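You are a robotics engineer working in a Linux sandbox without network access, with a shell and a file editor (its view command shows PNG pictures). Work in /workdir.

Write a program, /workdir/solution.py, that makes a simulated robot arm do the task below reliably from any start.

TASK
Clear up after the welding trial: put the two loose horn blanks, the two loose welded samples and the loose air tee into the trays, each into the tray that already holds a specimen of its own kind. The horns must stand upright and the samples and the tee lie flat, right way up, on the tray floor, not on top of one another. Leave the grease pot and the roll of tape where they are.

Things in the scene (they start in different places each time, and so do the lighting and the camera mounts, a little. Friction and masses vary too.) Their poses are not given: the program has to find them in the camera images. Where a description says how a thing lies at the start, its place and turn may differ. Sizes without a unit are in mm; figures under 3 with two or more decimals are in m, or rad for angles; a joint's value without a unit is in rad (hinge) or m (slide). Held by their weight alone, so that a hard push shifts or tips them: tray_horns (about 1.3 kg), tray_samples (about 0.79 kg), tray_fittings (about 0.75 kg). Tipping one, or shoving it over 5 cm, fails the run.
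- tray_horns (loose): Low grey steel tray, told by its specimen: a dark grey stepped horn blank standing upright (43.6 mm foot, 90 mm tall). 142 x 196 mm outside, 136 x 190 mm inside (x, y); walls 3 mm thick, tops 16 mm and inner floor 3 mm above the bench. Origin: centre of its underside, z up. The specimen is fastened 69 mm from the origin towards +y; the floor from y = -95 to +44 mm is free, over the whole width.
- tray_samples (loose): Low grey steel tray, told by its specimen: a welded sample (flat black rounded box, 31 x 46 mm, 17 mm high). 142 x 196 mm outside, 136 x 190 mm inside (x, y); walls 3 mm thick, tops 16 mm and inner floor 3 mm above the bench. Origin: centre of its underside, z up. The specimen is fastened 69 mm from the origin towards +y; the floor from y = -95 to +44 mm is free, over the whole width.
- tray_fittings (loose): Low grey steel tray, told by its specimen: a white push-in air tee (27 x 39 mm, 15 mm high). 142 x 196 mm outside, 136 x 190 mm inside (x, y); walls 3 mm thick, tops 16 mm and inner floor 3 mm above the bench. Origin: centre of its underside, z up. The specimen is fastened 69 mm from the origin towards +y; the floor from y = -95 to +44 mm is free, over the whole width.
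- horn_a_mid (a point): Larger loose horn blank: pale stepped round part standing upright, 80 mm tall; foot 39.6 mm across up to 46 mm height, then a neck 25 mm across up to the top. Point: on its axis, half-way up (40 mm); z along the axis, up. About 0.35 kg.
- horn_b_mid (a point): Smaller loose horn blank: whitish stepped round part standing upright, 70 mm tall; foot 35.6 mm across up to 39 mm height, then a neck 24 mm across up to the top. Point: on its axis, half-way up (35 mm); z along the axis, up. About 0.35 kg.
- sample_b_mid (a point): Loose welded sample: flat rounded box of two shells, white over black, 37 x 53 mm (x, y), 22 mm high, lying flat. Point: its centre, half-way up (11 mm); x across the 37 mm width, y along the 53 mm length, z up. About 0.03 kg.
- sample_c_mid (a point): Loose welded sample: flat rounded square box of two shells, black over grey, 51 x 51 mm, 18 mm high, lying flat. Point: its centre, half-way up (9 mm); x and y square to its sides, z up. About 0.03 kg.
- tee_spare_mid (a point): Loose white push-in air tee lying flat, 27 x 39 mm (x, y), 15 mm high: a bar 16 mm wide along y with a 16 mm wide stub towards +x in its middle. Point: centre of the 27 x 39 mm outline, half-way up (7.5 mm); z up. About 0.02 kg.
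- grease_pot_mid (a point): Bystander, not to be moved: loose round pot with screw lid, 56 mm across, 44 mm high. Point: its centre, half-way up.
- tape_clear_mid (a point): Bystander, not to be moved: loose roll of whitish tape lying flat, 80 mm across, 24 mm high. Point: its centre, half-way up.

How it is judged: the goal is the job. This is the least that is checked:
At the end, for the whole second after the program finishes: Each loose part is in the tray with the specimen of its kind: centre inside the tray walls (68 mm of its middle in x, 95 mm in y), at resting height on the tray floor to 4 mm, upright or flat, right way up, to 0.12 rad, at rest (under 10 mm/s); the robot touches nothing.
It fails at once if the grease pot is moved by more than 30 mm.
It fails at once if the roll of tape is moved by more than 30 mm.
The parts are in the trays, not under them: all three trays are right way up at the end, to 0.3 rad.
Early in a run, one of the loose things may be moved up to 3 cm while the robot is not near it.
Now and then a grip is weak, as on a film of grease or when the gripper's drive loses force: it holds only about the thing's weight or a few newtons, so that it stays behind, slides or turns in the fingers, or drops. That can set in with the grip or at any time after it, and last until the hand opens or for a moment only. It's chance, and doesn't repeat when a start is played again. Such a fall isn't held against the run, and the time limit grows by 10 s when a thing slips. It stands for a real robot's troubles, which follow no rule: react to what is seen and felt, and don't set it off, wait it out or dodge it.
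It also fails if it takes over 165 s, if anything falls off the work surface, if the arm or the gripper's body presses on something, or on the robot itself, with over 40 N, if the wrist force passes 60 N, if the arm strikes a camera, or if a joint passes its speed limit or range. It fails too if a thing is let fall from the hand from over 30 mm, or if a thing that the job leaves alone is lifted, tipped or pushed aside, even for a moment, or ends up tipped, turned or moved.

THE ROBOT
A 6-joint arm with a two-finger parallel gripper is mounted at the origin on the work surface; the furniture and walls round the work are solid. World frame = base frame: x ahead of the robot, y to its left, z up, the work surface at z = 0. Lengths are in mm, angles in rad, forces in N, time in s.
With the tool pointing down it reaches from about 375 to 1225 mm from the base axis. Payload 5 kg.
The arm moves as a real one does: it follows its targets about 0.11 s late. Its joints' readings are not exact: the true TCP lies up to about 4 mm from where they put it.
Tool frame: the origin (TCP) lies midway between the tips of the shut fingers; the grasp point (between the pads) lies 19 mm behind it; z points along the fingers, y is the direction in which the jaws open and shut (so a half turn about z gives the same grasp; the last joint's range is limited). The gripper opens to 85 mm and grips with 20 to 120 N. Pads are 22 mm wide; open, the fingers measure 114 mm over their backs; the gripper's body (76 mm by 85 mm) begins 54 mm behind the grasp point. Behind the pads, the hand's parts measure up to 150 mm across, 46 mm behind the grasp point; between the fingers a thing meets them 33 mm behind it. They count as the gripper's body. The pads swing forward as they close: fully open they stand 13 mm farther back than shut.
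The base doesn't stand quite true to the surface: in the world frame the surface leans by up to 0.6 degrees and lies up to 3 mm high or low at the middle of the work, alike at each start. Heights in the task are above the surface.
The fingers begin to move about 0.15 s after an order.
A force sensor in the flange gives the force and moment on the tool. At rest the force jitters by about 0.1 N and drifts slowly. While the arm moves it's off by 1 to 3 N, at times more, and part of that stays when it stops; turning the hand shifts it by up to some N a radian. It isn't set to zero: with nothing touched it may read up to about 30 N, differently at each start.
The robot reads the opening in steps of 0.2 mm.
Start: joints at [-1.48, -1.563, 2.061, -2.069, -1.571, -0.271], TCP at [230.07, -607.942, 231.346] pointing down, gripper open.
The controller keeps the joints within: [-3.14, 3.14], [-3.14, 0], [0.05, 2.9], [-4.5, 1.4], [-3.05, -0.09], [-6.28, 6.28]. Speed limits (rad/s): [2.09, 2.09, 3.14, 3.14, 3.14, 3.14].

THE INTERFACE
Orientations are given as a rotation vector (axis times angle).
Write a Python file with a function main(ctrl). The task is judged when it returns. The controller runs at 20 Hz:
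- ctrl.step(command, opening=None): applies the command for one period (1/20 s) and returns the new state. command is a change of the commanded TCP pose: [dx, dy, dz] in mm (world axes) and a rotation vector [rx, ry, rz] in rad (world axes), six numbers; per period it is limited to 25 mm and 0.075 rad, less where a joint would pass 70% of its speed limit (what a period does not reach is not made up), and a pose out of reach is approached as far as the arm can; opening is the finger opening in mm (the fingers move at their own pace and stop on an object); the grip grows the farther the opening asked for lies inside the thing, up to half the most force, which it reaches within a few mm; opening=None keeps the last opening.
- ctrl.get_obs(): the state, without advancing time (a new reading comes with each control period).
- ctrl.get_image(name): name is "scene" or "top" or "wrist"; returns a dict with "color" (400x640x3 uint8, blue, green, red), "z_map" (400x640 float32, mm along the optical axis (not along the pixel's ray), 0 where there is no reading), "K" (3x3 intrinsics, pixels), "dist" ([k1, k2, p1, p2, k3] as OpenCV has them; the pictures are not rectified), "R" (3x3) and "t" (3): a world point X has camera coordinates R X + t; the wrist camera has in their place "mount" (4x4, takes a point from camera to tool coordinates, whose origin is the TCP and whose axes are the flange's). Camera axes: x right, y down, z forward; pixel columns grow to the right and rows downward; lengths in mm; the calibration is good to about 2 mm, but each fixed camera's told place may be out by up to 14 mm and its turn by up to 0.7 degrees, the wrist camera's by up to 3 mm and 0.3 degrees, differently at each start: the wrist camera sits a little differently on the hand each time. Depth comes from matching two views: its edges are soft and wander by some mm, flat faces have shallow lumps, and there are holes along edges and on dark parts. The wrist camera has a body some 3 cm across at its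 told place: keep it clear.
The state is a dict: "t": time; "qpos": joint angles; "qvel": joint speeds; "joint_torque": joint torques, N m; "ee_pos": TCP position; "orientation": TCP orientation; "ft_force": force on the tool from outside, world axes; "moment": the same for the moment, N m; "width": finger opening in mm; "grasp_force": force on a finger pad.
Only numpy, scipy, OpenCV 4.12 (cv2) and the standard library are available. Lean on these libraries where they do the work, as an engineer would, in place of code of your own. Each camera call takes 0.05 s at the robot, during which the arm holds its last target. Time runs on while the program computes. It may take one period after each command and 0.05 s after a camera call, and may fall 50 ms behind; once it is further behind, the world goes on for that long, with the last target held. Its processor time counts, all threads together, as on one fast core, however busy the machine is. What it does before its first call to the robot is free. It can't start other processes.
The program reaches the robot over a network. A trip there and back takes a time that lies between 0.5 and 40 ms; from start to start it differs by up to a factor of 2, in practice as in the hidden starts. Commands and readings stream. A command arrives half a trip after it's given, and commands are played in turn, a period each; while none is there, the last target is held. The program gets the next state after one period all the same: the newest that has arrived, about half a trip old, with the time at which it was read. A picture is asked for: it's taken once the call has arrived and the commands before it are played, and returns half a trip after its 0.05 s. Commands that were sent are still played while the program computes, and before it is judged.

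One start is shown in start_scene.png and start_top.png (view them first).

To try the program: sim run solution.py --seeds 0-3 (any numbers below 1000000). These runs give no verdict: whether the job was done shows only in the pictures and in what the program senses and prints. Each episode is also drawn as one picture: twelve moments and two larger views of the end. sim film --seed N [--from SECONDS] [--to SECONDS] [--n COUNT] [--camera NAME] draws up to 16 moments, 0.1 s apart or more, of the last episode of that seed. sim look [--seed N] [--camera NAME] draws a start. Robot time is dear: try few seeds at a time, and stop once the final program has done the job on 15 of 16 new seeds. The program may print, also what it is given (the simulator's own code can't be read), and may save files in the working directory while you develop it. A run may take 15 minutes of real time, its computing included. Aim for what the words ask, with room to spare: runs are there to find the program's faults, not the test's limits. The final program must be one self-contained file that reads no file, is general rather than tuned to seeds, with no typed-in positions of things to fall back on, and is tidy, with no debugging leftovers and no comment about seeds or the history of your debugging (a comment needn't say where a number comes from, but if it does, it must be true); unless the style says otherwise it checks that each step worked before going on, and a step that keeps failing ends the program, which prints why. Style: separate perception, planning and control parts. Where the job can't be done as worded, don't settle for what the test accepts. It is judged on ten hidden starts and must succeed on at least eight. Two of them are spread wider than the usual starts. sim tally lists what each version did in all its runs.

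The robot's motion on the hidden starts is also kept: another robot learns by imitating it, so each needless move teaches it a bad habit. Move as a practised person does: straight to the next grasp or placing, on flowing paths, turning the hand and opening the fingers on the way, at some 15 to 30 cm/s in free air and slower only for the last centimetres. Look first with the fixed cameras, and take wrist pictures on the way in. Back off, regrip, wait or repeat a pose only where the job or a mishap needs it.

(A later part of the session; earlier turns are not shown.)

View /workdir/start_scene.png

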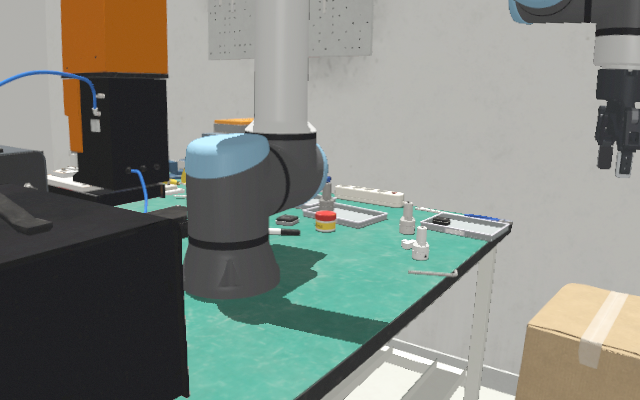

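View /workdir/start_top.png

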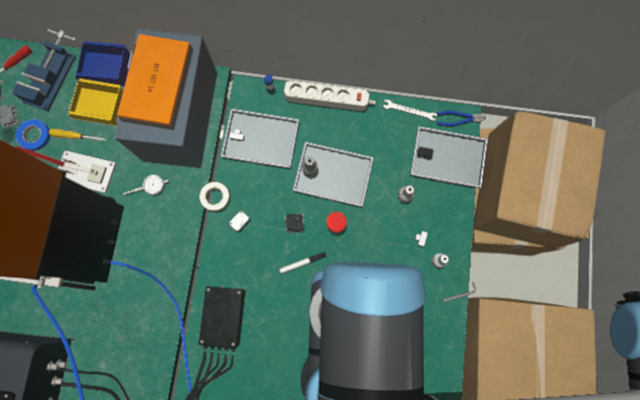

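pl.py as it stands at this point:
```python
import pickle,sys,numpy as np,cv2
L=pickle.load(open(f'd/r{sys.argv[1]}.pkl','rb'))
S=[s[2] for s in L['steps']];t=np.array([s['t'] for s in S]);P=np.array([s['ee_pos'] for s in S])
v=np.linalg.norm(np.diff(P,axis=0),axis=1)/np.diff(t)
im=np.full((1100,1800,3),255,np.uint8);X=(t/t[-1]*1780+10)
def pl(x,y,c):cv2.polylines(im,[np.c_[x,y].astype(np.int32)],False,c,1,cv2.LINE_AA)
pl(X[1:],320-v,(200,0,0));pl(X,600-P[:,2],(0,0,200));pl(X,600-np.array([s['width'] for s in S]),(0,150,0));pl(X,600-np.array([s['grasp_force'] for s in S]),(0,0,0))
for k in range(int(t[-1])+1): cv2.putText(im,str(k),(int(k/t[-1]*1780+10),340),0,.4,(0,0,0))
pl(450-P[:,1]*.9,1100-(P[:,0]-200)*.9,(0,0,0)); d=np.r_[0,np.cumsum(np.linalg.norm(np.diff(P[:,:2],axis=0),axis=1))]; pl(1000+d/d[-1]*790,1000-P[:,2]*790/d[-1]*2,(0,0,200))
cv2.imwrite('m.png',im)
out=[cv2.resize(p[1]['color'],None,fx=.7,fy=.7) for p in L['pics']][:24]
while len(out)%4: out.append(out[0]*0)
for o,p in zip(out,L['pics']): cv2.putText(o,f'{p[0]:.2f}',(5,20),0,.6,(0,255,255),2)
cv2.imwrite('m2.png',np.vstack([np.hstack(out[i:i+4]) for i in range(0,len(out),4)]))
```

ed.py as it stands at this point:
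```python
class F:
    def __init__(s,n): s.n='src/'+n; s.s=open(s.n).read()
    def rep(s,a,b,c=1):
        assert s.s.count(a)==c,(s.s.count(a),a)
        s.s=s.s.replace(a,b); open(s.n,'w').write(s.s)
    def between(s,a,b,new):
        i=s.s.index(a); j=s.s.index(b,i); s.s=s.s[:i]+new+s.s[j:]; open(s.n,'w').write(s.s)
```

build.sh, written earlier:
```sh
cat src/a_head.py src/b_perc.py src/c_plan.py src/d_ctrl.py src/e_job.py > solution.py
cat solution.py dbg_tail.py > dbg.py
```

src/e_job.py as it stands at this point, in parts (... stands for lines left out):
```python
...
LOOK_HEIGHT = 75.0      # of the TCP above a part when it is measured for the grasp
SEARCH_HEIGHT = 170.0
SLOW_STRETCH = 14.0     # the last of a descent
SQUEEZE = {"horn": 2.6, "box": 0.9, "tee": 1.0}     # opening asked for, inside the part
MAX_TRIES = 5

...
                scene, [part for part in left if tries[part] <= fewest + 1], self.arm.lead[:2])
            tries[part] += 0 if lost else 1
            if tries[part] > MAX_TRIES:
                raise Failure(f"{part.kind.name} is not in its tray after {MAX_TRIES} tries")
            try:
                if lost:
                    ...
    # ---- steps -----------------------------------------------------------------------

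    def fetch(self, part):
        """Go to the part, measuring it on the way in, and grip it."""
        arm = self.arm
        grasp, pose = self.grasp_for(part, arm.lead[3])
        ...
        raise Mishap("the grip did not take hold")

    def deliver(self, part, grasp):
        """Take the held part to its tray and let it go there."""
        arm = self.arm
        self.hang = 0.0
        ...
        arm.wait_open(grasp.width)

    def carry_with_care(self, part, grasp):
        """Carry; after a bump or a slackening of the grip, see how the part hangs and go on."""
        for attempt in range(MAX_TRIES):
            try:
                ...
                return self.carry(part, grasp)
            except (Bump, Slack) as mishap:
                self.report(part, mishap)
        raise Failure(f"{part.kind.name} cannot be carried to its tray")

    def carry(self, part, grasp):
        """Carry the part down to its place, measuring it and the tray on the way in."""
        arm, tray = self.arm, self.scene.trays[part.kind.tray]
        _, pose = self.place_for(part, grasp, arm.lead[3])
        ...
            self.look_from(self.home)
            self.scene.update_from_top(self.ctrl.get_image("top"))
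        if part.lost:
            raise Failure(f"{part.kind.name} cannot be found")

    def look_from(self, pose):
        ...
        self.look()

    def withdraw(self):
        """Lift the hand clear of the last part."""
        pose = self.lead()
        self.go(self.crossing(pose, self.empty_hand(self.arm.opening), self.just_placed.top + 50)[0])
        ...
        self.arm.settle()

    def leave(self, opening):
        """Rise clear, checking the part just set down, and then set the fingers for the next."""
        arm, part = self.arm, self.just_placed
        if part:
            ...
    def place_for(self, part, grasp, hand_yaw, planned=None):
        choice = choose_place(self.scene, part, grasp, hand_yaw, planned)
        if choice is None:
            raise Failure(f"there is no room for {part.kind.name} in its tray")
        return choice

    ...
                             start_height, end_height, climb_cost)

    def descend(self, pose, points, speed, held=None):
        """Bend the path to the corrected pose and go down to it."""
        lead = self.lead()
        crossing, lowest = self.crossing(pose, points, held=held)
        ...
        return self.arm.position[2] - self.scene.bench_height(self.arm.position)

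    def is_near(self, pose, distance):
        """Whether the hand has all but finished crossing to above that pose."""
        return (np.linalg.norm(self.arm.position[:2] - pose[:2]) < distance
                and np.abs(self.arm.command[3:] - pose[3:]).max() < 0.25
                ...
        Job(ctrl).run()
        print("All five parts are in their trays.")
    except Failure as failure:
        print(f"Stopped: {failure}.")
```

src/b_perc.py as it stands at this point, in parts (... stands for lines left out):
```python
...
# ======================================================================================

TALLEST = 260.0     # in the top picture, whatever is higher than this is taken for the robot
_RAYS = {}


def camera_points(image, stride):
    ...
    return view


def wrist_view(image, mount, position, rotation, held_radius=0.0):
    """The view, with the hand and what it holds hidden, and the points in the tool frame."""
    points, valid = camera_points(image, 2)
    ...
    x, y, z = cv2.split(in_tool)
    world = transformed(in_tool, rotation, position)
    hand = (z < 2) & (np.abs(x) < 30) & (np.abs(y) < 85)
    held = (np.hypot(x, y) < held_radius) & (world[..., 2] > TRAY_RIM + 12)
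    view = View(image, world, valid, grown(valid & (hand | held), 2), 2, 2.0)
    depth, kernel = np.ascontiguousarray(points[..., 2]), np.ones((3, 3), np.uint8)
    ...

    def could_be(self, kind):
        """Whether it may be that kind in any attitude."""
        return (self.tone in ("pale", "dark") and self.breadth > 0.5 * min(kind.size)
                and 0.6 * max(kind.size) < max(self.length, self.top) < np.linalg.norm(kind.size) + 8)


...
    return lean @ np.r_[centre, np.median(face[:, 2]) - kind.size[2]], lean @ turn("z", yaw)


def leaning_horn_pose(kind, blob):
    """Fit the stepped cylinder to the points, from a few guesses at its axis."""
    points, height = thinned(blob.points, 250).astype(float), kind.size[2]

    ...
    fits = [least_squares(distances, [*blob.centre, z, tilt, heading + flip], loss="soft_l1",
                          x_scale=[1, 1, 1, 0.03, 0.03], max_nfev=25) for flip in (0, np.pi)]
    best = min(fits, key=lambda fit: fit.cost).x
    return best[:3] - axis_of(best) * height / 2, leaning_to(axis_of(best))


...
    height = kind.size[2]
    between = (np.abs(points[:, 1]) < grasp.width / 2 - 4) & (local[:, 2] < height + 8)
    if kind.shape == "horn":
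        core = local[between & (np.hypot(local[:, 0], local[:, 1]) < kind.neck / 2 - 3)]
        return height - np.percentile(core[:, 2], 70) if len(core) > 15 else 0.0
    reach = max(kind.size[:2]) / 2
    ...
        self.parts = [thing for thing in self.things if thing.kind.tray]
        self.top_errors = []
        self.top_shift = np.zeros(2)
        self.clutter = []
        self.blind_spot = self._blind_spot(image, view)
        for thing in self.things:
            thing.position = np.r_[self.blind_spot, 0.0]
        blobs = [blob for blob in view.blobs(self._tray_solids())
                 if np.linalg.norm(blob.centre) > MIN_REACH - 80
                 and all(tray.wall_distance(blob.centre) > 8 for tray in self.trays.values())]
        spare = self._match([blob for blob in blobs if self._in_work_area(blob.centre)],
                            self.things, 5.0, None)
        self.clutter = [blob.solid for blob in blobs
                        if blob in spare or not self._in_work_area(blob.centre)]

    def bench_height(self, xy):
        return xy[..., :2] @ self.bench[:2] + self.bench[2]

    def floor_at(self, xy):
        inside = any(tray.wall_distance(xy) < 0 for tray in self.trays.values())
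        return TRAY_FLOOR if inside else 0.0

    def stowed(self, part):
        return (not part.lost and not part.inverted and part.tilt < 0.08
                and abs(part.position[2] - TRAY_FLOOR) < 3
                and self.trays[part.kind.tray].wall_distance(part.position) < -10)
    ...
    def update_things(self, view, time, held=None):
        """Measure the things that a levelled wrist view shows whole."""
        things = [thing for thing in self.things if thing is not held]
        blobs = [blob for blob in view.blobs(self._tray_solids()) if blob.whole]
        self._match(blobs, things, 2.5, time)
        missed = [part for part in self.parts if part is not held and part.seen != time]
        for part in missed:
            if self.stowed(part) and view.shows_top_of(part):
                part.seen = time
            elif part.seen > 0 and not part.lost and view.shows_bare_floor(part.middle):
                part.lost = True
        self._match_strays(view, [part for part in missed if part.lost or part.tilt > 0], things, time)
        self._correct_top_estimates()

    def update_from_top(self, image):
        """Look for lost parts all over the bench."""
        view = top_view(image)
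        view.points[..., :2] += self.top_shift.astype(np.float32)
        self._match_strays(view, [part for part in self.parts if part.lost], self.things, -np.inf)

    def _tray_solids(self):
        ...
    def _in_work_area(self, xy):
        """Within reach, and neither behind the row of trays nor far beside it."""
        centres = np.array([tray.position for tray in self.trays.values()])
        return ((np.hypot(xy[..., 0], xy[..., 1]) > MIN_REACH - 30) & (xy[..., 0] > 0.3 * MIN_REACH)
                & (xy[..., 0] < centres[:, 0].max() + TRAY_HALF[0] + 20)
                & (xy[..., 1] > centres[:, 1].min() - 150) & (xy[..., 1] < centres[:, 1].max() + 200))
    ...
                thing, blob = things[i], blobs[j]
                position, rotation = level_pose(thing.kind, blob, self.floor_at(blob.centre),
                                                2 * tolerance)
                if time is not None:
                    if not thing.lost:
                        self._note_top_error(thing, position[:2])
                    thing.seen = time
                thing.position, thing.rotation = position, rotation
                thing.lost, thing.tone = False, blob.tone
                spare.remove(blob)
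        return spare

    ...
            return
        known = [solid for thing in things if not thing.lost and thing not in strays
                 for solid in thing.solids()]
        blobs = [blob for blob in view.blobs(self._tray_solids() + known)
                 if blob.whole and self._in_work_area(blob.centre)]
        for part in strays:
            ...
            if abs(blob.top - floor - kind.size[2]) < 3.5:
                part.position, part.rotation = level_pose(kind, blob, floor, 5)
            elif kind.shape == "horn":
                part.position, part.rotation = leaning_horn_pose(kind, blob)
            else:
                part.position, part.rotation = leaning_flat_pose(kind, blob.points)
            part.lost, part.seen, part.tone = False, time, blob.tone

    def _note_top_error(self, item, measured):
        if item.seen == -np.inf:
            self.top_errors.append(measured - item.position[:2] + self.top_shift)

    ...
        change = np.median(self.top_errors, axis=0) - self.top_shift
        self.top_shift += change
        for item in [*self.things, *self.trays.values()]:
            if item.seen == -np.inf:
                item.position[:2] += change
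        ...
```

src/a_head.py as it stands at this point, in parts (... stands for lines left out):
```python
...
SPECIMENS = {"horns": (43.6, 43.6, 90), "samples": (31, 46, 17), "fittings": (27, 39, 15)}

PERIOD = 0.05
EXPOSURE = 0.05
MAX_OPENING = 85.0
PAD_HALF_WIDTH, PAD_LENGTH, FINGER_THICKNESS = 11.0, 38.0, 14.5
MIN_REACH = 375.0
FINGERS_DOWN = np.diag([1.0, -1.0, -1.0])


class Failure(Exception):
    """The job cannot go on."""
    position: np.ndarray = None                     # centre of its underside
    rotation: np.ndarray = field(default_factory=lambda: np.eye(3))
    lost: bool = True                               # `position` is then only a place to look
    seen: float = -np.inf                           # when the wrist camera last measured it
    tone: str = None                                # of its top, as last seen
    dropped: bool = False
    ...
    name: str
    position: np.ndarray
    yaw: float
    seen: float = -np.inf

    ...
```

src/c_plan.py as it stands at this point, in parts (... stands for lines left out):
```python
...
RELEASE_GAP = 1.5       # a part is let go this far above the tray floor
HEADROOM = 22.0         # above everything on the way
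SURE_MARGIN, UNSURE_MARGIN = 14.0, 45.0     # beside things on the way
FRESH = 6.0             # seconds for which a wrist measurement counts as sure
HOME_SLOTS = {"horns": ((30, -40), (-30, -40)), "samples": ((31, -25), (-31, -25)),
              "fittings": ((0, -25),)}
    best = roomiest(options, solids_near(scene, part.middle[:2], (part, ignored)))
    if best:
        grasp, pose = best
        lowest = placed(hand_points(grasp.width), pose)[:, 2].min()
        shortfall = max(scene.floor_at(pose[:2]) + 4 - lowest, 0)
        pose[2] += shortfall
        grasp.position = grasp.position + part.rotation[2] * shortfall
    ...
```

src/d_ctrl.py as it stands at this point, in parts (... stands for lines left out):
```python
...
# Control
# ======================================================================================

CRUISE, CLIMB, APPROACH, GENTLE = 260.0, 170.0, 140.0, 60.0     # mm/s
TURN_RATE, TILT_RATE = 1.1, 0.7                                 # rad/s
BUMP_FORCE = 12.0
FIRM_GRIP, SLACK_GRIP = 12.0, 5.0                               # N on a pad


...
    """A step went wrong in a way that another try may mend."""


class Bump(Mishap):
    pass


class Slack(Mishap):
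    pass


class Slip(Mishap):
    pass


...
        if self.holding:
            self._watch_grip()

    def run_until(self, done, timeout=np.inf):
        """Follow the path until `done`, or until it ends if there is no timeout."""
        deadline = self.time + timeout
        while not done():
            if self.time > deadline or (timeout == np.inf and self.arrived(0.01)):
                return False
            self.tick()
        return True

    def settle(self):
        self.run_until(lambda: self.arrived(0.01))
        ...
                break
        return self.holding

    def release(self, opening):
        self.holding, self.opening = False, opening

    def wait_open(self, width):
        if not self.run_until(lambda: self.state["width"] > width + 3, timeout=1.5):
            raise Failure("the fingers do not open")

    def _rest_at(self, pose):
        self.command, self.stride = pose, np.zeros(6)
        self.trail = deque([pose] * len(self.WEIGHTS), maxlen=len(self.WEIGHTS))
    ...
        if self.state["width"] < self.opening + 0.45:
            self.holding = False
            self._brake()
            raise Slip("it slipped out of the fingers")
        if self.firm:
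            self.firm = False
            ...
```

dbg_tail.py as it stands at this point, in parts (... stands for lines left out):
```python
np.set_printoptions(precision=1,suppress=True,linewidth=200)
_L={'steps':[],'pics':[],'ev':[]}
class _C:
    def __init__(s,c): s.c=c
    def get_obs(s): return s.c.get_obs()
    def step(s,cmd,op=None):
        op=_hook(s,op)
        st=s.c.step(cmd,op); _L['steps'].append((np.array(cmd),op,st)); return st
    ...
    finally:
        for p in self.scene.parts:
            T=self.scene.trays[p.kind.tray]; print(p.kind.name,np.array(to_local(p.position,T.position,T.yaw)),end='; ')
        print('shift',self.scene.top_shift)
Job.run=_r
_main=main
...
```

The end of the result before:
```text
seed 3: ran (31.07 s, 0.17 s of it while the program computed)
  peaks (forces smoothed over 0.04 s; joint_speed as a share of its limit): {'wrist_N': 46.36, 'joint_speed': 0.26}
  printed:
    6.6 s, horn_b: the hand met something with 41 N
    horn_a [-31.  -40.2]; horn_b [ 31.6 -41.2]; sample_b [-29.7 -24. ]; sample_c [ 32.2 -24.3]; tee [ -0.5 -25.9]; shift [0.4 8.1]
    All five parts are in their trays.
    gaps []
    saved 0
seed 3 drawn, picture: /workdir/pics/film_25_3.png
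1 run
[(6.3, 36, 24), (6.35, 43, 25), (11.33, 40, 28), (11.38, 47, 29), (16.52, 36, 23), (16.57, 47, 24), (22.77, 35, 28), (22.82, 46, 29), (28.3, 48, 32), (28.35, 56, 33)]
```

```bash
cd /workdir; sed -i 's/"box": 0.9, "tee": 1.0/"box": 0.7, "tee": 0.9/' src/e_job.py; sh build.sh; cat > mis.py <<'E'

# ---- misplacing (test only): name -> tray x, y, z, tilt, heading
_done=set()
_pf=Job.place_for; _dl=Job.deliver
def _pf2(self,part,grasp,yaw,planned=None):
    if part.kind.name in MIS and part not in _done:
        x,y,z,tilt,head=MIS[part.kind.name]; T=self.scene.trays[part.kind.tray]
        R=turn('z',head)@turn('y',tilt)@turn('z',-hand_pose(grasp.position,grasp.rotation)[3]+(np.pi if abs(head)>1.7 else 0))
        pos=np.r_[T.point(x,y),z]; pose=grasp.pose(pos,R,0.)
        return (np.r_[T.point(x,y),3.],np.eye(3)),pose
    r=_pf(self,part,grasp,yaw,planned)
    if abs(r[1][4])>.1: print('   place',r[1][:3],np.degrees(r[1][3:]))
    return r
def _dl2(self,part,grasp):
    first=part.kind.name in MIS and part not in _done
    _dl(self,part,grasp); _done.add(part)
    if first: part.dropped=True; self.arm.run_until(lambda:False,.5)
Job.place_for=_pf2; Job.deliver=_dl2
_gf=Job.grasp_for
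def _gg(self,part,y):
    r=_gf(self,part,y)
    if part.tilt>0: print('   grasp',r[1][:3],np.degrees(r[1][3:]),r[0].width,r[0].opening)
    return r
Job.grasp_for=_gg
E
cat > mk.sh <<'E'
cat dbg.py mis.py > flt.py; echo "MIS=$1" >> flt.py
E
rm d/r*; sh mk.sh "{'horn_b':(20,-40,19,.8,3.14),'horn_a':(-125,-30,16,.8,1.2),'sample_b':(-60,-30,19,0,0),'sample_c':(-78,0,19,0,0),'tee':(-66,-30,19,0,0)}"; sim run flt.py --seeds 3; python3 pl.py 0
```

View /workdir/m2.png

```text
seed 3: ran (68.79 s, 0.26 s of it while the program computed)
  peaks (forces smoothed over 0.04 s; joint_speed as a share of its limit): {'wrist_N': 7.04, 'joint_speed': 0.55}
  printed:
     2.27 look [ 423.  -265.1  130.3]   bench 4.8 horn_b [ 423.5 -256.3    0. ]  
    3.73 grip 24 -> True 20.9 19 [ 423.3 -256.1   48.5]
     5.43 look [627.8 -38.7  86.2] held hang 0.7 bench 4.2  Tfittings [ 617.8 -240. ] -0.000; Thorns [637.3  32. ] 0.014 
     7.55 look [621.9 -12.4 100.9]   bench 4.8  Thorns [635.5  32.2] -0.001 LOST
     8.76 look [ 490.7 -127.7  151.1]   bench 4.3 horn_a [ 470.6 -129.8    0. ]; grease_pot [462.4  24.2   0. ] Tfittings [ 617.4 -241.2] -0.002; Thorns [635.6  31.3] -0.000 LOST
    10.06 grip 25 -> True 22.9 17 [ 470.6 -129.8   54.9]
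     11.47 look [529.8   0.4 110. ] held hang 0.5 bench 3.8 grease_pot [464.9  29.9   0. ] Thorns [636.9  33.4] 0.003 LOST
     13.83 look [530.1  34.9 110.6]   bench 4.7 horn_b [643.4  17.5  21.8] tilt 1.72; grease_pot [465.4  32.4   0. ] Thorns [636.7  34.1] 0.002 
     15.05 look [654.1  -6.7 173. ]   bench 5.3 horn_a [503.2  40.8  20.8] tilt 1.65; horn_b [640.1  16.6  21.6] tilt 1.73; sample_c [459.2 134.7   0. ]; grease_pot [464.2  28.2   0. ] Thorns [637.5  32.8] 0.000 
     16.61 look [ 448.5 -196.9   85.2]   bench 4.5 tee [ 447.2 -195.8    0. ] Tfittings [ 616.6 -241.1] 0.003 
    17.71 grip 27 -> True 26.6 22 [ 447.2 -195.8    9.6]
     18.62 look [ 517.8 -247.4   47.7] held hang 0.7 bench 5.2  Tfittings [ 617.6 -241.7] 0.002 
     20.08 look [ 551.6 -271.8   29.7]   bench 5.7 tee [ 574.4 -271.2    3. ] Tfittings [ 618.6 -242.4] 0.001 
     21.70 look [ 551.6 -271.8   91.9]   bench 6.2 tee [ 573.9 -271.9    3. ] Tfittings [ 618.2 -243.3] -0.009 
    24.10 grip 27 -> True 27.1 14 [ 573.9 -271.9   14.3]
     24.16 look [ 573.9 -271.9   14.8] held hang 0.9 bench 5.9  Tfittings [ 618.6 -242.6] 0.005 
       grasp [514.5  64.8  11.7] [64.8 39.4 -0. ] 39.6 57.6
     26.17 look [ 616.3 -258.6   46.9]   bench 6.3 tee [ 619.2 -267.5    3. ] Tfittings [ 619.1 -242.1] 0.001 
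     27.73 look [520.9  74.4 124.5]   bench 3.3 horn_a [501.7  41.7  21.2] tilt 1.65; horn_b [643.5  18.   22. ] tilt 1.72; sample_c [457.7 135.4   0. ] Thorns [635.8  34.3] 0.004 
       grasp [513.3  65.5  11.9] [63.9 39.8  0. ] 39.6 57.6
    29.93 grip 39.6 -> True 37.5 24 [513.3  65.5  15.8]
       place [675.6 -24.5  31.6] [ 93.9 -55.    0. ]
     32.59 look [652.7 -11.9  96.2] held hang 0.0 bench 4.2 sample_c [457.8 131.4   0. ] Thorns [635.8  32. ] 0.003 
       place [675.6 -26.8  31.6] [ 93.9 -55.    0. ]
       grasp [621.1  16.5  15.1] [  3.8 -53.5   0. ] 35.6 61.6
     34.40 look [673.4 -25.5 113.4]   bench 4.3 horn_a [676.1 -33.9   3. ]; sample_c [457.1 130.1   0. ] Thorns [635.8  31.4] 0.004 
     35.66 look [618.7   9.7 119.2]   bench 4.3 horn_a [673.1 -30.4   3. ] Thorns [636.7  32.7] 0.001 
     36.33 look [608.9  15.7 119.9]   bench 4.3 horn_a [674. -30.   3.]; horn_b [639.5  16.8  21.7] tilt 1.73 Thorns [637.2  32.8] 0.001 
       grasp [617.2  16.1  15.2] [  2. -54.   0.] 35.6 61.6
    38.88 grip 35.6 -> True 33.5 25 [617.2  16.1  20.1]
       place [597.1 -30.3  27.6] [-88.  45.  -0.]
     41.58 look [599.4 -24.6  72.7] held hang 10.8 bench 4.0  Thorns [636.5  30. ] 0.003 
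       place [596.7 -33.1  27.6] [-88.  45.  -0.]
     43.59 look [593.5 -29.5 106.6]   bench 3.7 horn_b [598.1 -33.4   3. ] Thorns [636.2  30.1] -0.001 
     44.86 look [459.5 127.3  85.6]   bench 1.5 sample_c [458. 135.   0.]; grease_pot [463.   28.2   0. ]  
    46.11 grip 51 -> True 51.3 13 [458.  135.    3.5]
     47.23 look [557.3 267.3  44.3] held hang 0.0 bench 1.9  Tsamples [655.6 289.4] -0.064 
     49.03 look [577.9 294.4  44.6]   bench 2.0  Tsamples [655.3 287.8] -0.070 
     50.34 look [577.8 294.4  91.6]   bench 2.1 sample_b [390.3 299.7   0. ]; sample_c [561.5 293.6   8.9] tilt 0.32 Tsamples [654.1 288. ] -0.072 
       grasp [561.1 293.7  10.3] [ -4.4 -18.2  -0.4] 51 77
    52.99 grip 51 -> True 50.6 19 [561.  293.7  12.9]
     53.91 look [650.5 269.7  48.2] held hang 0.8 bench 2.2  Tsamples [657.1 287. ] -0.073 
     55.38 look [675.  261.4  47.5]   bench 4.0 sample_c [685.6 260.2   3. ] Tsamples [655.7 287.3] -0.072 
     56.68 look [392.6 299.4  83.2]   bench 0.3 sample_b [390.  299.4   0. ]; tape [480.1 410.4   0. ]  
    57.83 grip 53 -> True 52.6 21 [390.  299.4   2.1]
     58.99 look [564.5 267.2  41.2] held hang 0.4 bench 1.9  Tsamples [654.7 287.1] -0.072 
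     60.86 look [592.9 261.6  51.5]   bench 3.1 sample_c [685.6 260.2   3. ] Tsamples [655.4 287.4] -0.069 
     62.12 look [592.8 261.5  95.1]   bench 2.4 sample_b [598.9 264.   10.6] tilt 0.36; sample_c [684.9 261.1   3. ] Tsamples [654.3 287.8] -0.072 
       grasp [599.3 264.   11.7] [-4.7 20.8 -1. ] 53 79
    64.82 grip 53 -> True 52.6 21 [599.3 264.   14.8]
     65.58 look [608.5 264.5  55.4] held hang 0.5 bench 2.2 sample_c [684.9 261.1   3. ] Tsamples [655.4 287.2] -0.072 
     67.08 look [622.9 264.5  61.2]   bench 2.5 sample_b [625.6 264.9   3. ]; sample_c [685.8 260.2   3. ] Tsamples [655.5 287.3] -0.071 
    horn_a [ 37.8 -60.1]; horn_b [-38.1 -63.5]; sample_b [-28.2 -24.5]; sample_c [ 32.1 -24.8]; tee [  0.  -25.3]; shift [-0.   9.1]
    All five parts are in their trays.
    gaps []
    saved 0
seed 3 drawn, picture: /workdir/pics/film_26_3.png
1 run
```

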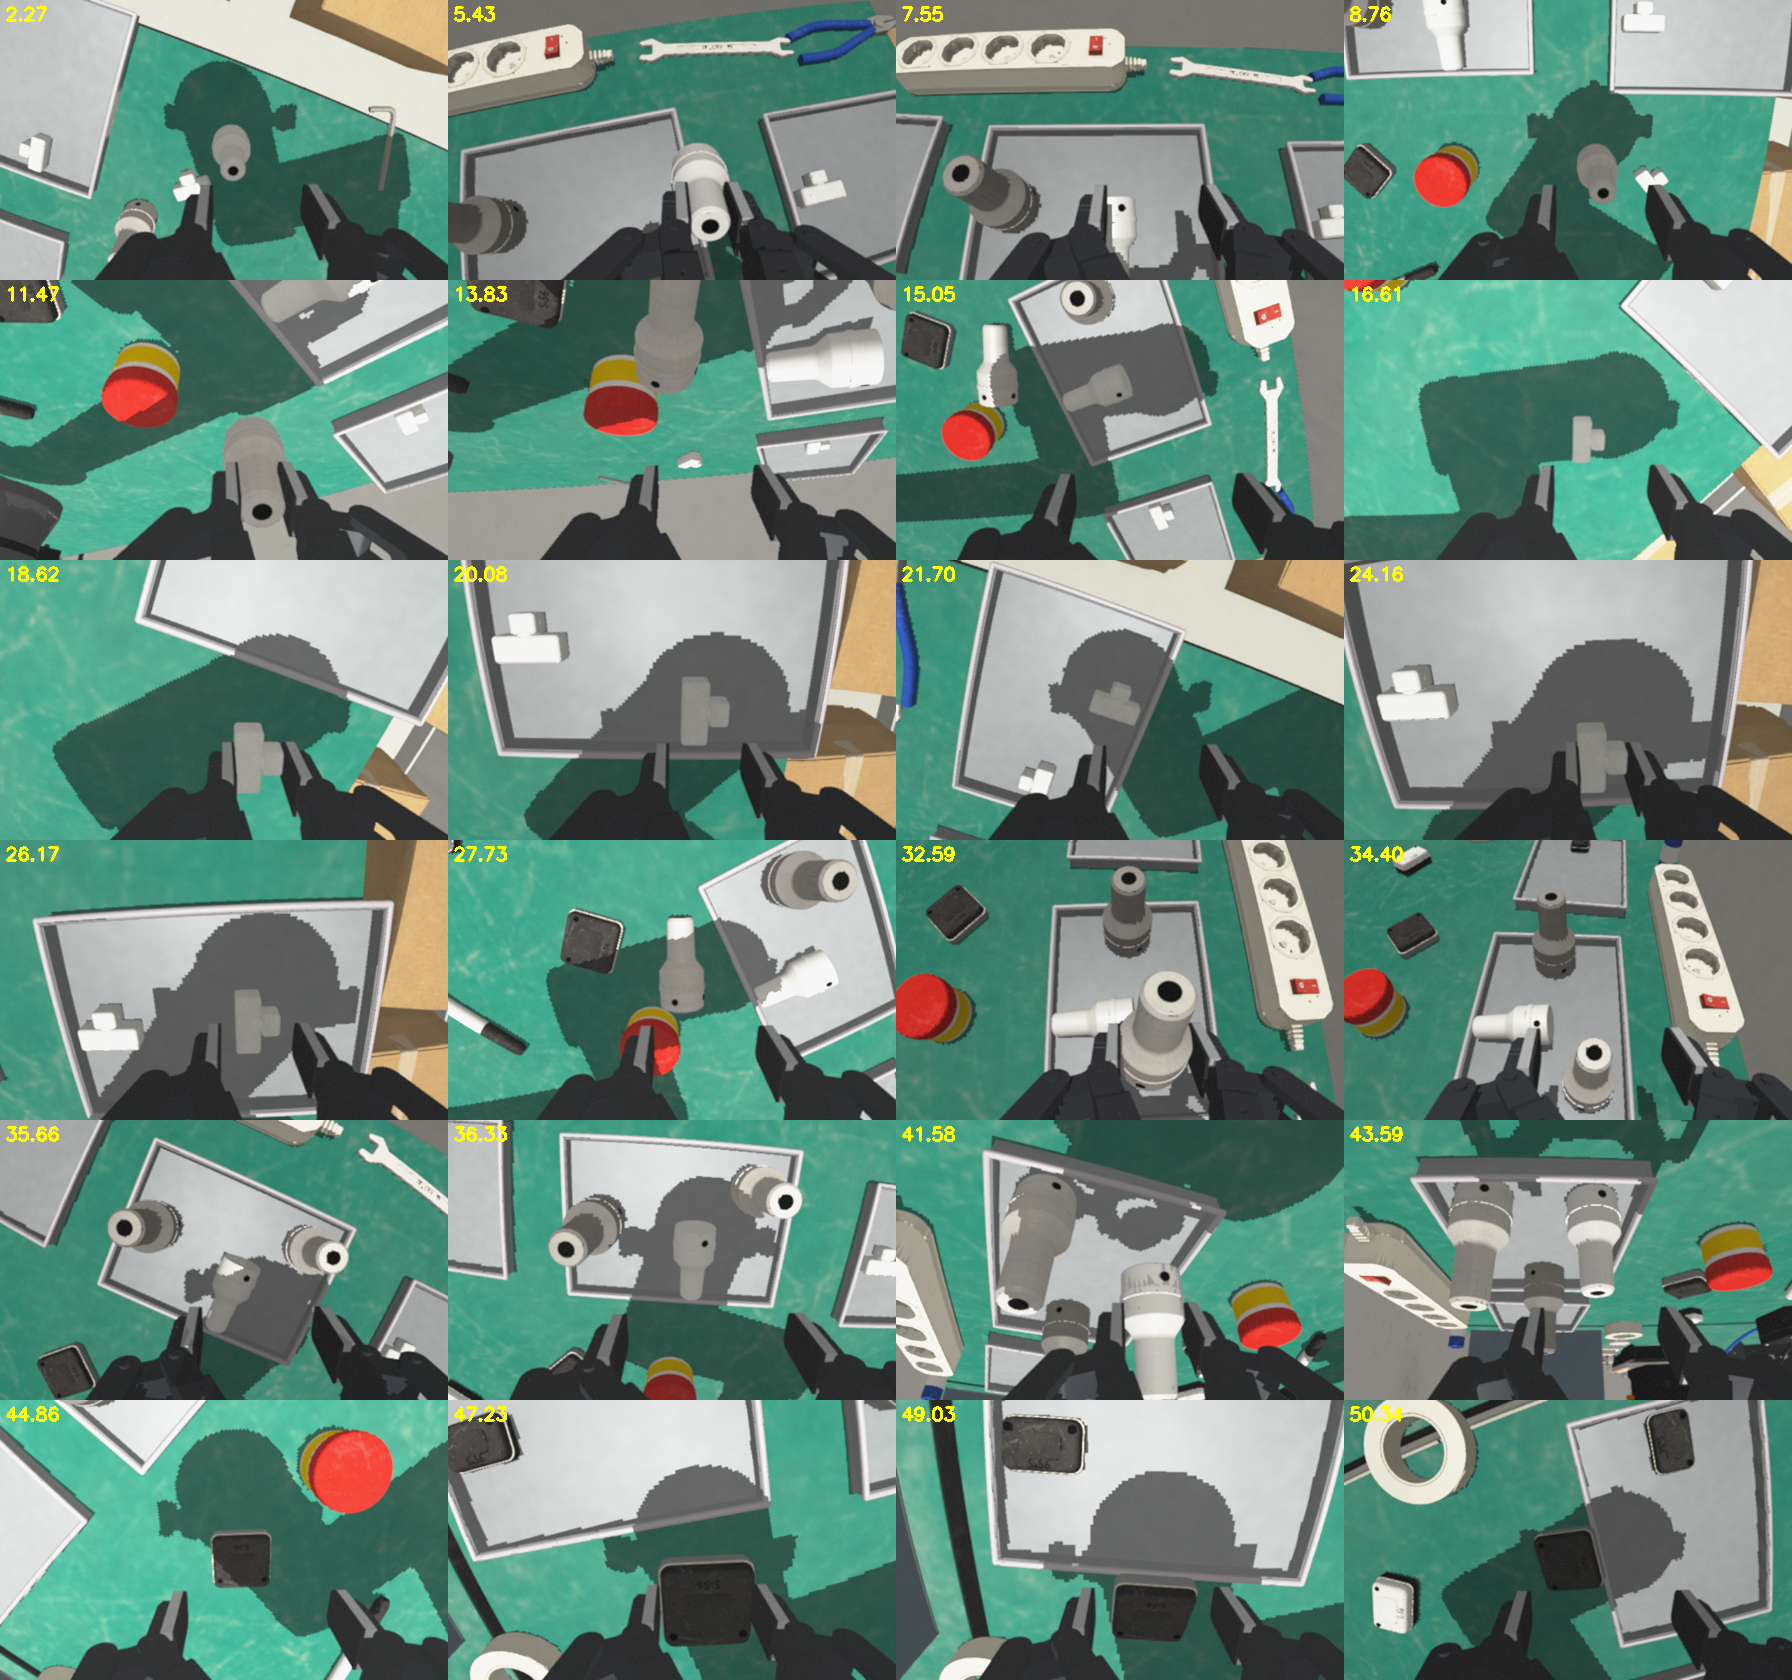

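```bash
cd /workdir; python3 - <<'E'
from ed import F
f=F('b_perc.py')
f.rep('''def leaning_horn_pose(kind, blob):''','''def leaning_horn_pose(kind, blob, floor):''')
f.rep('''    return best[:3] - axis_of(best) * height / 2''','''    if abs(blob.top - floor - kind.size[0]) < 2.5 and abs(best[3] - np.pi / 2) < 0.3:
        best[2:4] = floor + kind.size[0] / 2, np.pi / 2         # it rests along its foot
    return best[:3] - axis_of(best) * height / 2''')
f.rep("leaning_horn_pose(kind, blob)\n","leaning_horn_pose(kind, blob, floor)\n")
f.rep('''        core = local[''','''        if grasp.rotation[2, 2] > -0.95:        # a slanted grasp does not show the horn's top
            return 0.0
        core = local[''')
f.rep('''and self.breadth > 0.5 * min(kind.size)
''','''and min(self.breadth, self.top) > 0.75 * min(kind.size)
''')
f.rep("MIN_REACH - 30)","MIN_REACH - 15)")
f.between("        self.clutter = []\n","    def bench_height",'''        blobs = [blob for blob in view.blobs(self._tray_solids())
                 if np.linalg.norm(blob.centre) > MIN_REACH - 80
                 and all(tray.wall_distance(blob.centre) > 8 for tray in self.trays.values())]
        candidates = [blob for blob in blobs if self._in_work_area(blob.centre)]
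        spare = self._match(candidates, self.things, TOP_TOLERANCE, NEVER)
        self.clutter = [blob.solid for blob in blobs if blob in spare or blob not in candidates]
        # A part that was not recognised is in the robot's shadow or in a blob left unexplained.
        self.hiding_places = [self._blind_spot(image, view)]
        self.hiding_places += [blob.centre for blob in spare if blob.breadth > 22]
        for thing in self.things:
            if thing.lost:
                thing.position = np.r_[self.hiding_places[0], 0.0]

''')
f.rep('''(not part.lost and not part.inverted and part.tilt''','''(not part.lost and part.tilt''')
f.rep("self._match(blobs, things, 2.5, time)","self._match(blobs, things, WRIST_TOLERANCE, time)")
f.rep("self.things, -np.inf)","self.things, NEVER)")
f.rep("item.seen == -np.inf","item.seen == NEVER",2)
f.rep("part.seen > 0 and","part.seen > NEVER and")
f.rep('''                if time is not None:
                    if not thing.lost:
                        self._note_top_error(thing, position[:2])
                    thing.seen = time
                thing.position, thing.rotation = position, rotation
                thing.lost, thing.tone = False, blob.tone
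''','''                if not thing.lost:
                    self._note_top_error(thing, position[:2])
                thing.position, thing.rotation = position, rotation
                thing.lost, thing.seen, thing.tone = False, time, blob.tone
''')
f.rep('''        self._correct_top_estimates()

''','''        self._correct_top_estimates()
        measured = [thing for thing in things if thing.seen == time and not thing.dropped]
        self.clutter = [solid for solid in self.clutter
                        if all(solid.distance(thing.position) > 8 for thing in measured)]

''')
f.rep('''        blobs = [blob for blob in view.blobs(self._tray_solids() + known)''','''        known += [solid for solid in self.clutter if min(solid.half) < 11]
        blobs = [blob for blob in view.blobs(self._tray_solids() + known)''')
f.rep('''_RAYS = {}
''','''TOP_TOLERANCE, WRIST_TOLERANCE = 5.0, 2.5       # on the sizes that each camera measures
_RAYS = {}
''')
f=F('a_head.py')
f.rep("seen: float = -np.inf                           #","seen: float = NEVER                             #")
f.rep("seen: float = -np.inf","seen: float = NEVER")
f.rep("FINGERS_DOWN = np.diag([1.0, -1.0, -1.0])\n","FINGERS_DOWN = np.diag([1.0, -1.0, -1.0])\nNEVER = -np.inf\n")
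f=F('c_plan.py')
f.rep("FRESH = 6.0 ","FRESH = 5.0 ")
f.rep('''        lowest = placed(hand_points(grasp.width), pose)[:, 2].min()
        shortfall = max(scene.floor_at(pose[:2]) + 4 - lowest, 0)''','''        lowest = placed(hand_points(grasp.width), pose)[:, 2].min()
        shortfall = max(scene.floor_at(pose[:2]) + TIP_HEIGHT - lowest, 0)''')
E
cat > src/e_job.py <<'E'
# ======================================================================================
# The job
# ======================================================================================

LOOK_HEIGHT = 75.0      # of the TCP above a part when it is measured for the grasp
SEARCH_HEIGHT = 175.0
SLOW_STRETCH = 14.0     # the last of a descent
SQUEEZE = {"horn": 2.8, "box": 0.7, "tee": 0.9}     # opening asked for, inside the part
MAX_TRIES = 6


def at_height(pose, height):
    return np.r_[pose[:2], height, pose[3:]]


class Job:
    def __init__(self, ctrl):
        self.ctrl = ctrl
        self.arm = Arm(ctrl)
        self.start_pose = self.arm.lead.copy()
        self.mount = calibrate_mount(ctrl.get_image("wrist"), self.arm.state["width"])
        self.scene = Scene(ctrl.get_image("top"))
        self.just_placed = None     # the part to check as the hand leaves it
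        self.hang = 0.0             # how far the held part has slid down in the fingers
        self.risen_at = 0.0         # when the hand will have ended the present path's first rise

    def run(self):
        scene = self.scene
        tries = dict.fromkeys(scene.parts, 0)
        while True:
            left = [part for part in scene.parts if not scene.stowed(part)]
            lost = [part for part in left if part.lost]
            try:
                if lost:
                    self.search(lost[0])
                elif left:
                    fewest = min(tries[part] for part in left)
                    part = next_part(scene, [p for p in left if tries[p] <= fewest + 1], self.arm.lead[:2])
                    tries[part] += 1
                    if tries[part] > MAX_TRIES:
                        raise Failure(f"{part.kind.name} is not in its tray after {MAX_TRIES} tries")
                    part = in_the_way(scene, part, self.arm.lead[3]) or part
                    self.deliver(part, self.fetch(part))
                elif self.just_placed:
                    self.withdraw()
                else:
                    break
            except Mishap as mishap:
                self.report(mishap)
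            if self.arm.time > TIME_LIMIT:
                raise Failure("the time is up")
        for part in scene.parts:
            if part.inverted:
                raise Failure(f"{part.kind.name} is in its tray, but seems to have fallen upside down")

    # ---- steps -----------------------------------------------------------------------

    def fetch(self, part):
        """Go to the part, measuring it on the way in, and grip it."""
        arm = self.arm
        grasp, pose = self.grasp_for(part, arm.lead[3])
        hover = np.r_[part.middle[:2], 0, pose[3], 0, 0]
        crossing, lowest = self.crossing(hover, self.empty_hand(grasp.opening), part.top + LOOK_HEIGHT)
        self.go(crossing, [] if part.tilt else [(at_height(hover, lowest), APPROACH)])
        self.leave(grasp.opening)
        arm.run_until(lambda: self.is_near(hover, 20))
        if self.look() > part.seen:
            part.lost = True
            raise Mishap(f"{part.kind.name} is not where it was seen")
        grasp, pose = self.grasp_for(part, pose[3])
        arm.opening = grasp.opening
        try:
            self.descend(pose, self.empty_hand(grasp.opening), GRASP_SPEED)
            arm.run_until(lambda: arm.arrived(2.5))
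            if arm.grip(grasp.width, SQUEEZE[part.kind.shape]):
                return grasp
            raise Mishap(f"the grip on {part.kind.name} did not take hold")
        except Mishap:
            arm.release(grasp.opening)
            raise

    def deliver(self, part, grasp):
        """Take the held part to its tray and let it go there."""
        self.hang = 0.0
        try:
            place = self.carry_with_care(part, grasp)
        except Slip:
            part.position, part.rotation = np.r_[self.arm.position[:2], 0.0], np.eye(3)
            part.lost = part.dropped = True
            raise
        part.position, part.rotation = place
        self.just_placed = part
        self.arm.release(release_opening(part.kind, grasp))

    def carry_with_care(self, part, grasp):
        """Carry; after a bump or a slackening of the grip, see how the part hangs and go on."""
        for attempt in range(MAX_TRIES):
            try:
                if attempt:
                    self.arm.settle()
                    self.look(part, grasp)
                return self.carry(part, grasp)
            except (Bump, Slack) as mishap:
                self.report(mishap)
        raise Failure(f"{part.kind.name} cannot be carried to its tray")

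    def carry(self, part, grasp):
        """Carry the part down to its place, measuring it and the tray on the way in."""
        arm, tray = self.arm, self.scene.trays[part.kind.tray]
        _, pose = self.place_for(part, grasp, arm.lead[3])
        self.go(self.crossing(pose, self.loaded_hand(part, grasp), held=part)[0])
        arm.run_until(lambda: self.is_near(pose, 70))
        if self.look(part, grasp) > tray.seen:
            arm.settle()
            if self.look(part, grasp) > tray.seen + FRESH:
                raise Failure(f"the tray for {tray.name} is not where it was seen")
        place, pose = self.place_for(part, grasp, pose[3], pose)
        pose[2] += self.hang
        as_grasped = self.hang < 3 and not part.tilt
        self.descend(pose, self.loaded_hand(part, grasp), PLACE_SPEED if as_grasped else FEEL_SPEED, part)
        try:
            arm.run_until(lambda: arm.arrived(1.0))
        except (Bump, Slack):
            resting = np.linalg.norm(arm.position[:2] - pose[:2]) < 4 and self.height() < pose[2] + 12
            if not resting:
                raise
        return place

    def search(self, part):
        """Look for a part from above where it may be, and failing that with the top camera."""
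        places = self.scene.hiding_places if part.seen == NEVER and not part.dropped else []
        for place in [part.position[:2], *places[1:]]:
            radial = np.arctan2(place[1], place[0])
            yaw = np.clip(self.arm.lead[3], radial - 1.2, radial + 1.2)
            behind = place - 20 * np.array([np.cos(yaw), np.sin(yaw)])      # keeps the fingers off it
            self.look_from(np.r_[behind, SEARCH_HEIGHT, yaw, 0, 0])
            if not part.lost:
                return
        self.look_from(self.start_pose)
        self.scene.update_from_top(self.ctrl.get_image("top"))
        if part.lost:
            raise Failure(f"{part.kind.name} cannot be found")

    def look_from(self, pose):
        self.go(self.crossing(pose, self.empty_hand(MAX_OPENING), pose[2])[0])
        self.leave(MAX_OPENING)
        self.arm.run_until(lambda: self.arm.arrived(5))
        self.look()

    def withdraw(self):
        """Lift the hand clear of the last part."""
        height = self.just_placed.top + 50
        self.go(self.crossing(self.lead(), self.empty_hand(self.arm.opening), height)[0])
        self.leave(self.arm.opening)
        self.arm.settle()

    def leave(self, opening):
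        """Rise clear, checking the part just set down, and then set the fingers for the next."""
        arm, part = self.arm, self.just_placed
        if part:
            arm.run_until(lambda: self.height() > part.top + 6)
            self.just_placed = None
            if self.look() > part.seen:
                part.lost = True
                raise Mishap(f"{part.kind.name} is not seen to stand where it was put")
        arm.run_until(lambda: arm.time > self.risen_at)
        arm.opening = opening

    def report(self, mishap):
        print(f"{self.arm.time:.1f} s: {mishap}")

    # ---- between perception, planning and control --------------------------------------

    def look(self, held=None, grasp=None):
        """Update the scene from a wrist picture while the arm moves on; returns the picture's time."""
        image, position, rotation = self.arm.picture()
        time = self.arm.time
        view, in_hand = wrist_view(image, self.mount, position, rotation, held is not None)
        if held:
            self.hang = np.clip(hang_in_hand(held.kind, in_hand, grasp), 0, 30)
        self.arm.tick()
        self.scene.update_trays(view, time, position[:2])
        self.arm.tick()
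        self.scene.update_things(view, time, held)
        return time

    def grasp_for(self, part, hand_yaw):
        choice = choose_grasp(self.scene, part, hand_yaw)
        if choice is None:
            raise Mishap(f"the fingers have no room beside {part.kind.name}")
        return choice

    def place_for(self, part, grasp, hand_yaw, planned=None):
        choice = choose_place(self.scene, part, grasp, hand_yaw, planned)
        if choice is None:
            raise Failure(f"there is no room for {part.kind.name} in its tray")
        return choice

    def empty_hand(self, opening):
        return hand_points(max(opening, self.arm.opening), swept=True)

    def loaded_hand(self, part, grasp):
        return np.vstack([hand_points(grasp.width), load_points(part.kind, grasp) + [0, 0, self.hang]])

    def crossing(self, goal, points, end_height=0.0, held=None):
        """Plan from the lead point; a hand that starts close to something first rises further."""
        start, start_height = self.lead(), 0.0
        if self.just_placed:
            start_height = self.just_placed.top + 28
        elif (held and self.height() < held.top
              and clearance(points, start, solids_near(self.scene, start[:2], (held,))) < 6):
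            start_height = start[2] + TRAY_RIM + HEADROOM + 12
        climb_cost = 4.0 if held and held.kind.shape == "horn" else 1.5
        return plan_crossing(self.scene, start, goal, points, obstacles(self.scene, self.arm.time, (held,)),
                             start_height, end_height, climb_cost)

    def descend(self, pose, points, last_speed, held=None):
        """Bend the path to the corrected pose and go down to it."""
        lead = self.lead()
        crossing, lowest = self.crossing(pose, points, held=held)
        if np.linalg.norm(pose[:2] - lead[:2]) < 8 and np.abs(pose[3:] - lead[3:]).max() < 0.2:
            legs = [(at_height(pose, min(lowest, lead[2])), APPROACH)]
        else:
            legs = [(waypoint, CLIMB) for waypoint in crossing]
        slow_from = min(pose[2] + SLOW_STRETCH, legs[-1][0][2])
        self.go([], legs + [(at_height(pose, slow_from), APPROACH), (pose, last_speed)])

    def go(self, crossing, then=()):
        """Start along a crossing and further (pose, speed) legs, given in heights above the bench."""
        legs = [(pose, CRUISE if k else CLIMB) for k, pose in enumerate(crossing)] + list(then)
        self.risen_at = self.arm.time + abs(legs[0][0][2] - self.lead()[2]) / CLIMB + Arm.LAG
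        self.arm.follow([(at_height(pose, pose[2] + self.scene.bench_height(pose)), speed)
                         for pose, speed in legs])

    def lead(self):
        return at_height(self.arm.lead, self.arm.lead[2] - self.scene.bench_height(self.arm.lead))

    def height(self):
        return self.arm.position[2] - self.scene.bench_height(self.arm.position)

    def is_near(self, pose, distance):
        """Whether the hand has all but finished crossing to above that pose."""
        return (self.arm.time > self.risen_at and np.linalg.norm(self.arm.position[:2] - pose[:2]) < distance
                and np.abs(self.arm.command[3:] - pose[3:]).max() < 0.25)


def main(ctrl):
    try:
        Job(ctrl).run()
        print("All five parts are in their trays.")
    except Failure as failure:
        print(f"Stopped: {failure}.")
E
python3 - <<'E'
from ed import F
f=F('d_ctrl.py')
f.rep('''CRUISE, CLIMB, APPROACH, GENTLE = 260.0, 170.0, 140.0, 60.0     # mm/s
''','''CRUISE, CLIMB, APPROACH = 260.0, 170.0, 140.0                   # mm/s
GRASP_SPEED, PLACE_SPEED, FEEL_SPEED = 80.0, 60.0, 20.0         # mm/s, at the end of a descent
''')
f.rep("BUMP_FORCE = 12.0\n","BUMP_FORCE = 12.0                                               # N at the wrist\n")
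f.between("    def release","    def _rest_at",'''    def release(self, opening):
        """Open the fingers, and wait until they have let go."""
        self.holding, self.opening = False, opening
        free = min(self.state["width"] + 3, opening - 1)
        if not self.run_until(lambda: self.state["width"] > free, timeout=1.5):
            raise Failure("the fingers do not open")

''')
f.rep('''.sum()

    def __init__''','''.sum()
    LAG = 0.3           # s by which the hand trails the lead point

    def __init__''')
f.rep('Slip("it slipped out','Slip("the part slipped out')
f.rep('''    def run_until(self, done, timeout=np.inf):
        """Follow the path until `done`, or until it ends if there is no timeout."""
        deadline = self.time + timeout
        while not done():
            if self.time > deadline or (timeout == np.inf and self.arrived(0.01)):
                return False
            self.tick()
        return True
''','''    def run_until(self, done, timeout=None):
        """Follow the path until `done`; gives up after the timeout or, without one, at the path's end."""
        started = self.time
        while not done():
            if self.arrived(0.01) if timeout is None else self.time > started + timeout:
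                return False
            self.tick()
        return True
''')
f.rep('''class Bump(Mishap):
    pass''','''class Bump(Mishap):
    """The hand, or what it holds, met something."""''')
f.rep('''class Slack(Mishap):
    pass''','''class Slack(Mishap):
    """The grip lost its force, but the part is still between the fingers."""''')
f.rep('''class Slip(Mishap):
    pass''','''class Slip(Mishap):
    """The part is no longer between the fingers."""''')
f=F('a_head.py')
f.rep("EXPOSURE = 0.05\n","EXPOSURE = 0.05\nTIME_LIMIT = 165.0\n")
f=F('b_perc.py')
f.rep("rotation, held_radius=0.0):","rotation, holding):")
f.rep("held = (np.hypot(x, y) < held_radius) & (world","held = holding & (np.hypot(x, y) < 45) & (world")
E
python3 - <<'E'
s=open('/workdir/dbg_tail.py').read()
s=s.replace("print('shift',self.scene.top_shift)","print('shift',self.scene.top_shift,'mount',self.mount[:3,3]-[83.85,-18.12,-143.77])").replace("VERB=True","VERB=False")
open('/workdir/dbg_tail.py','w').write(s)
E
sh build.sh; rm d/r*; sim run dbg.py --seeds 5-12
```

```text
seed 5: ran (27.84 s, 0.41 s of it while the program computed)
  peaks (forces smoothed over 0.04 s; joint_speed as a share of its limit): {'wrist_N': 5.64, 'joint_speed': 0.36}
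  printed:
    horn_a [-31.2 -39.9]; horn_b [ 29.7 -38.4]; sample_b [ 30.9 -25.2]; sample_c [-29.2 -26. ]; tee [  1.7 -25.9]; shift [ 2.9 -0.9] mount [-1.1 -1.5 -0.1]
    All five parts are in their trays.
    gaps []
    saved 1
seed 6: ran (29.55 s, 0.12 s of it while the program computed)
  peaks (forces smoothed over 0.04 s; joint_speed as a share of its limit): {'wrist_N': 5.89, 'joint_speed': 0.44}
  printed:
    horn_a [ 30.  -40.5]; horn_b [-29.5 -38.7]; sample_b [ 31.8 -25.6]; sample_c [-29.9 -24.5]; tee [  4.5 -27.4]; shift [-0.4 -0.4] mount [ 0.7 -1.8  4.1]
    All five parts are in their trays.
    gaps []
    saved 0
seed 7: ran (35.37 s, 0.24 s of it while the program computed)
  peaks (forces smoothed over 0.04 s; joint_speed as a share of its limit): {'wrist_N': 5.2, 'joint_speed': 0.3}
  printed:
    4.1 s: the part slipped out of the fingers
    horn_a [ 29.7 -40.4]; horn_b [-29.3 -38.9]; sample_b [-31.5 -24.9]; sample_c [ 31.4 -23.9]; tee [ -0.4 -24.4]; shift [-3.4 -2.4] mount [ 0.8 -0.2  3. ]
    All five parts are in their trays.
    gaps []
    saved 3
seed 8: ran (29.07 s, 0.3 s of it while the program computed)
  peaks (forces smoothed over 0.04 s; joint_speed as a share of its limit): {'wrist_N': 5.49, 'joint_speed': 0.32}
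  printed:
    horn_a [-30.  -40.6]; horn_b [ 29.7 -40.9]; sample_b [-31.1 -25.1]; sample_c [ 31.7 -24. ]; tee [  2.8 -26.3]; shift [2.1 5.6] mount [1.6 0.3 3. ]
    All five parts are in their trays.
    gaps []
    saved 2
seed 9: ran (34.67 s, 0.25 s of it while the program computed)
  peaks (forces smoothed over 0.04 s; joint_speed as a share of its limit): {'wrist_N': 4.65, 'joint_speed': 0.29}
  printed:
    7.7 s: horn_b is not where it was seen
    20.9 s: the part slipped out of the fingers
    horn_a [-30.9 -40.2]; horn_b [ 29.9 -38.8]; sample_b [ 28.4 -28.6]; sample_c [-33.2 -32.4]; tee [  0.2 -24.2]; shift [-10.9  -7.4] mount [ 0.9 -2.3  2.6]
    All five parts are in their trays.
    gaps []
    saved 7
seed 10: ran (31.5 s, 0.2 s of it while the program computed)
  peaks (forces smoothed over 0.04 s; joint_speed as a share of its limit): {'wrist_N': 5.58, 'joint_speed': 0.27}
  printed:
    horn_a [-30.3 -38.5]; horn_b [ 29.9 -38.3]; sample_b [ 31.6 -29.9]; sample_c [-32.4 -27.3]; tee [  2.4 -25.7]; shift [ 1.6 -5.7] mount [ 2.8  0.9 -0.4]
    All five parts are in their trays.
    gaps []
    saved 4
seed 11: ran (30.22 s, 0.22 s of it while the program computed)
  peaks (forces smoothed over 0.04 s; joint_speed as a share of its limit): {'wrist_N': 6.38, 'joint_speed': 0.29}
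  printed:
    horn_a [ 30.9 -38.4]; horn_b [-30.4 -38.9]; sample_b [ 33.3 -22.9]; sample_c [-29.9 -23.7]; tee [ -0.9 -25.5]; shift [17.6 -3.7] mount [ 3.1 -1.7  0.4]
    All five parts are in their trays.
    gaps []
    saved 5
seed 12: ran (29.42 s, 0.39 s of it while the program computed)
  peaks (forces smoothed over 0.04 s; joint_speed as a share of its limit): {'wrist_N': 5.52, 'joint_speed': 0.48}
  printed:
    horn_a [ 29.9 -40.3]; horn_b [-31.  -40.3]; sample_b [ 32.2 -24. ]; sample_c [-32.3 -24.8]; tee [ -0.6 -29.7]; shift [  2.1 -10.4] mount [-0.2 -0.6  3.9]
    All five parts are in their trays.
    gaps []
    saved 6
seed 5 drawn, picture: /workdir/pics/film_34_5.png
seed 6 drawn, picture: /workdir/pics/film_34_6.png
seed 7 drawn, picture: /workdir/pics/film_34_7.png
seed 8 drawn, picture: /workdir/pics/film_34_8.png
seed 9 drawn, picture: /workdir/pics/film_34_9.png
seed 10 drawn, picture: /workdir/pics/film_34_10.png
seed 11 drawn, picture: /workdir/pics/film_34_11.png
seed 12 drawn, picture: /workdir/pics/film_34_12.png
8 run
```

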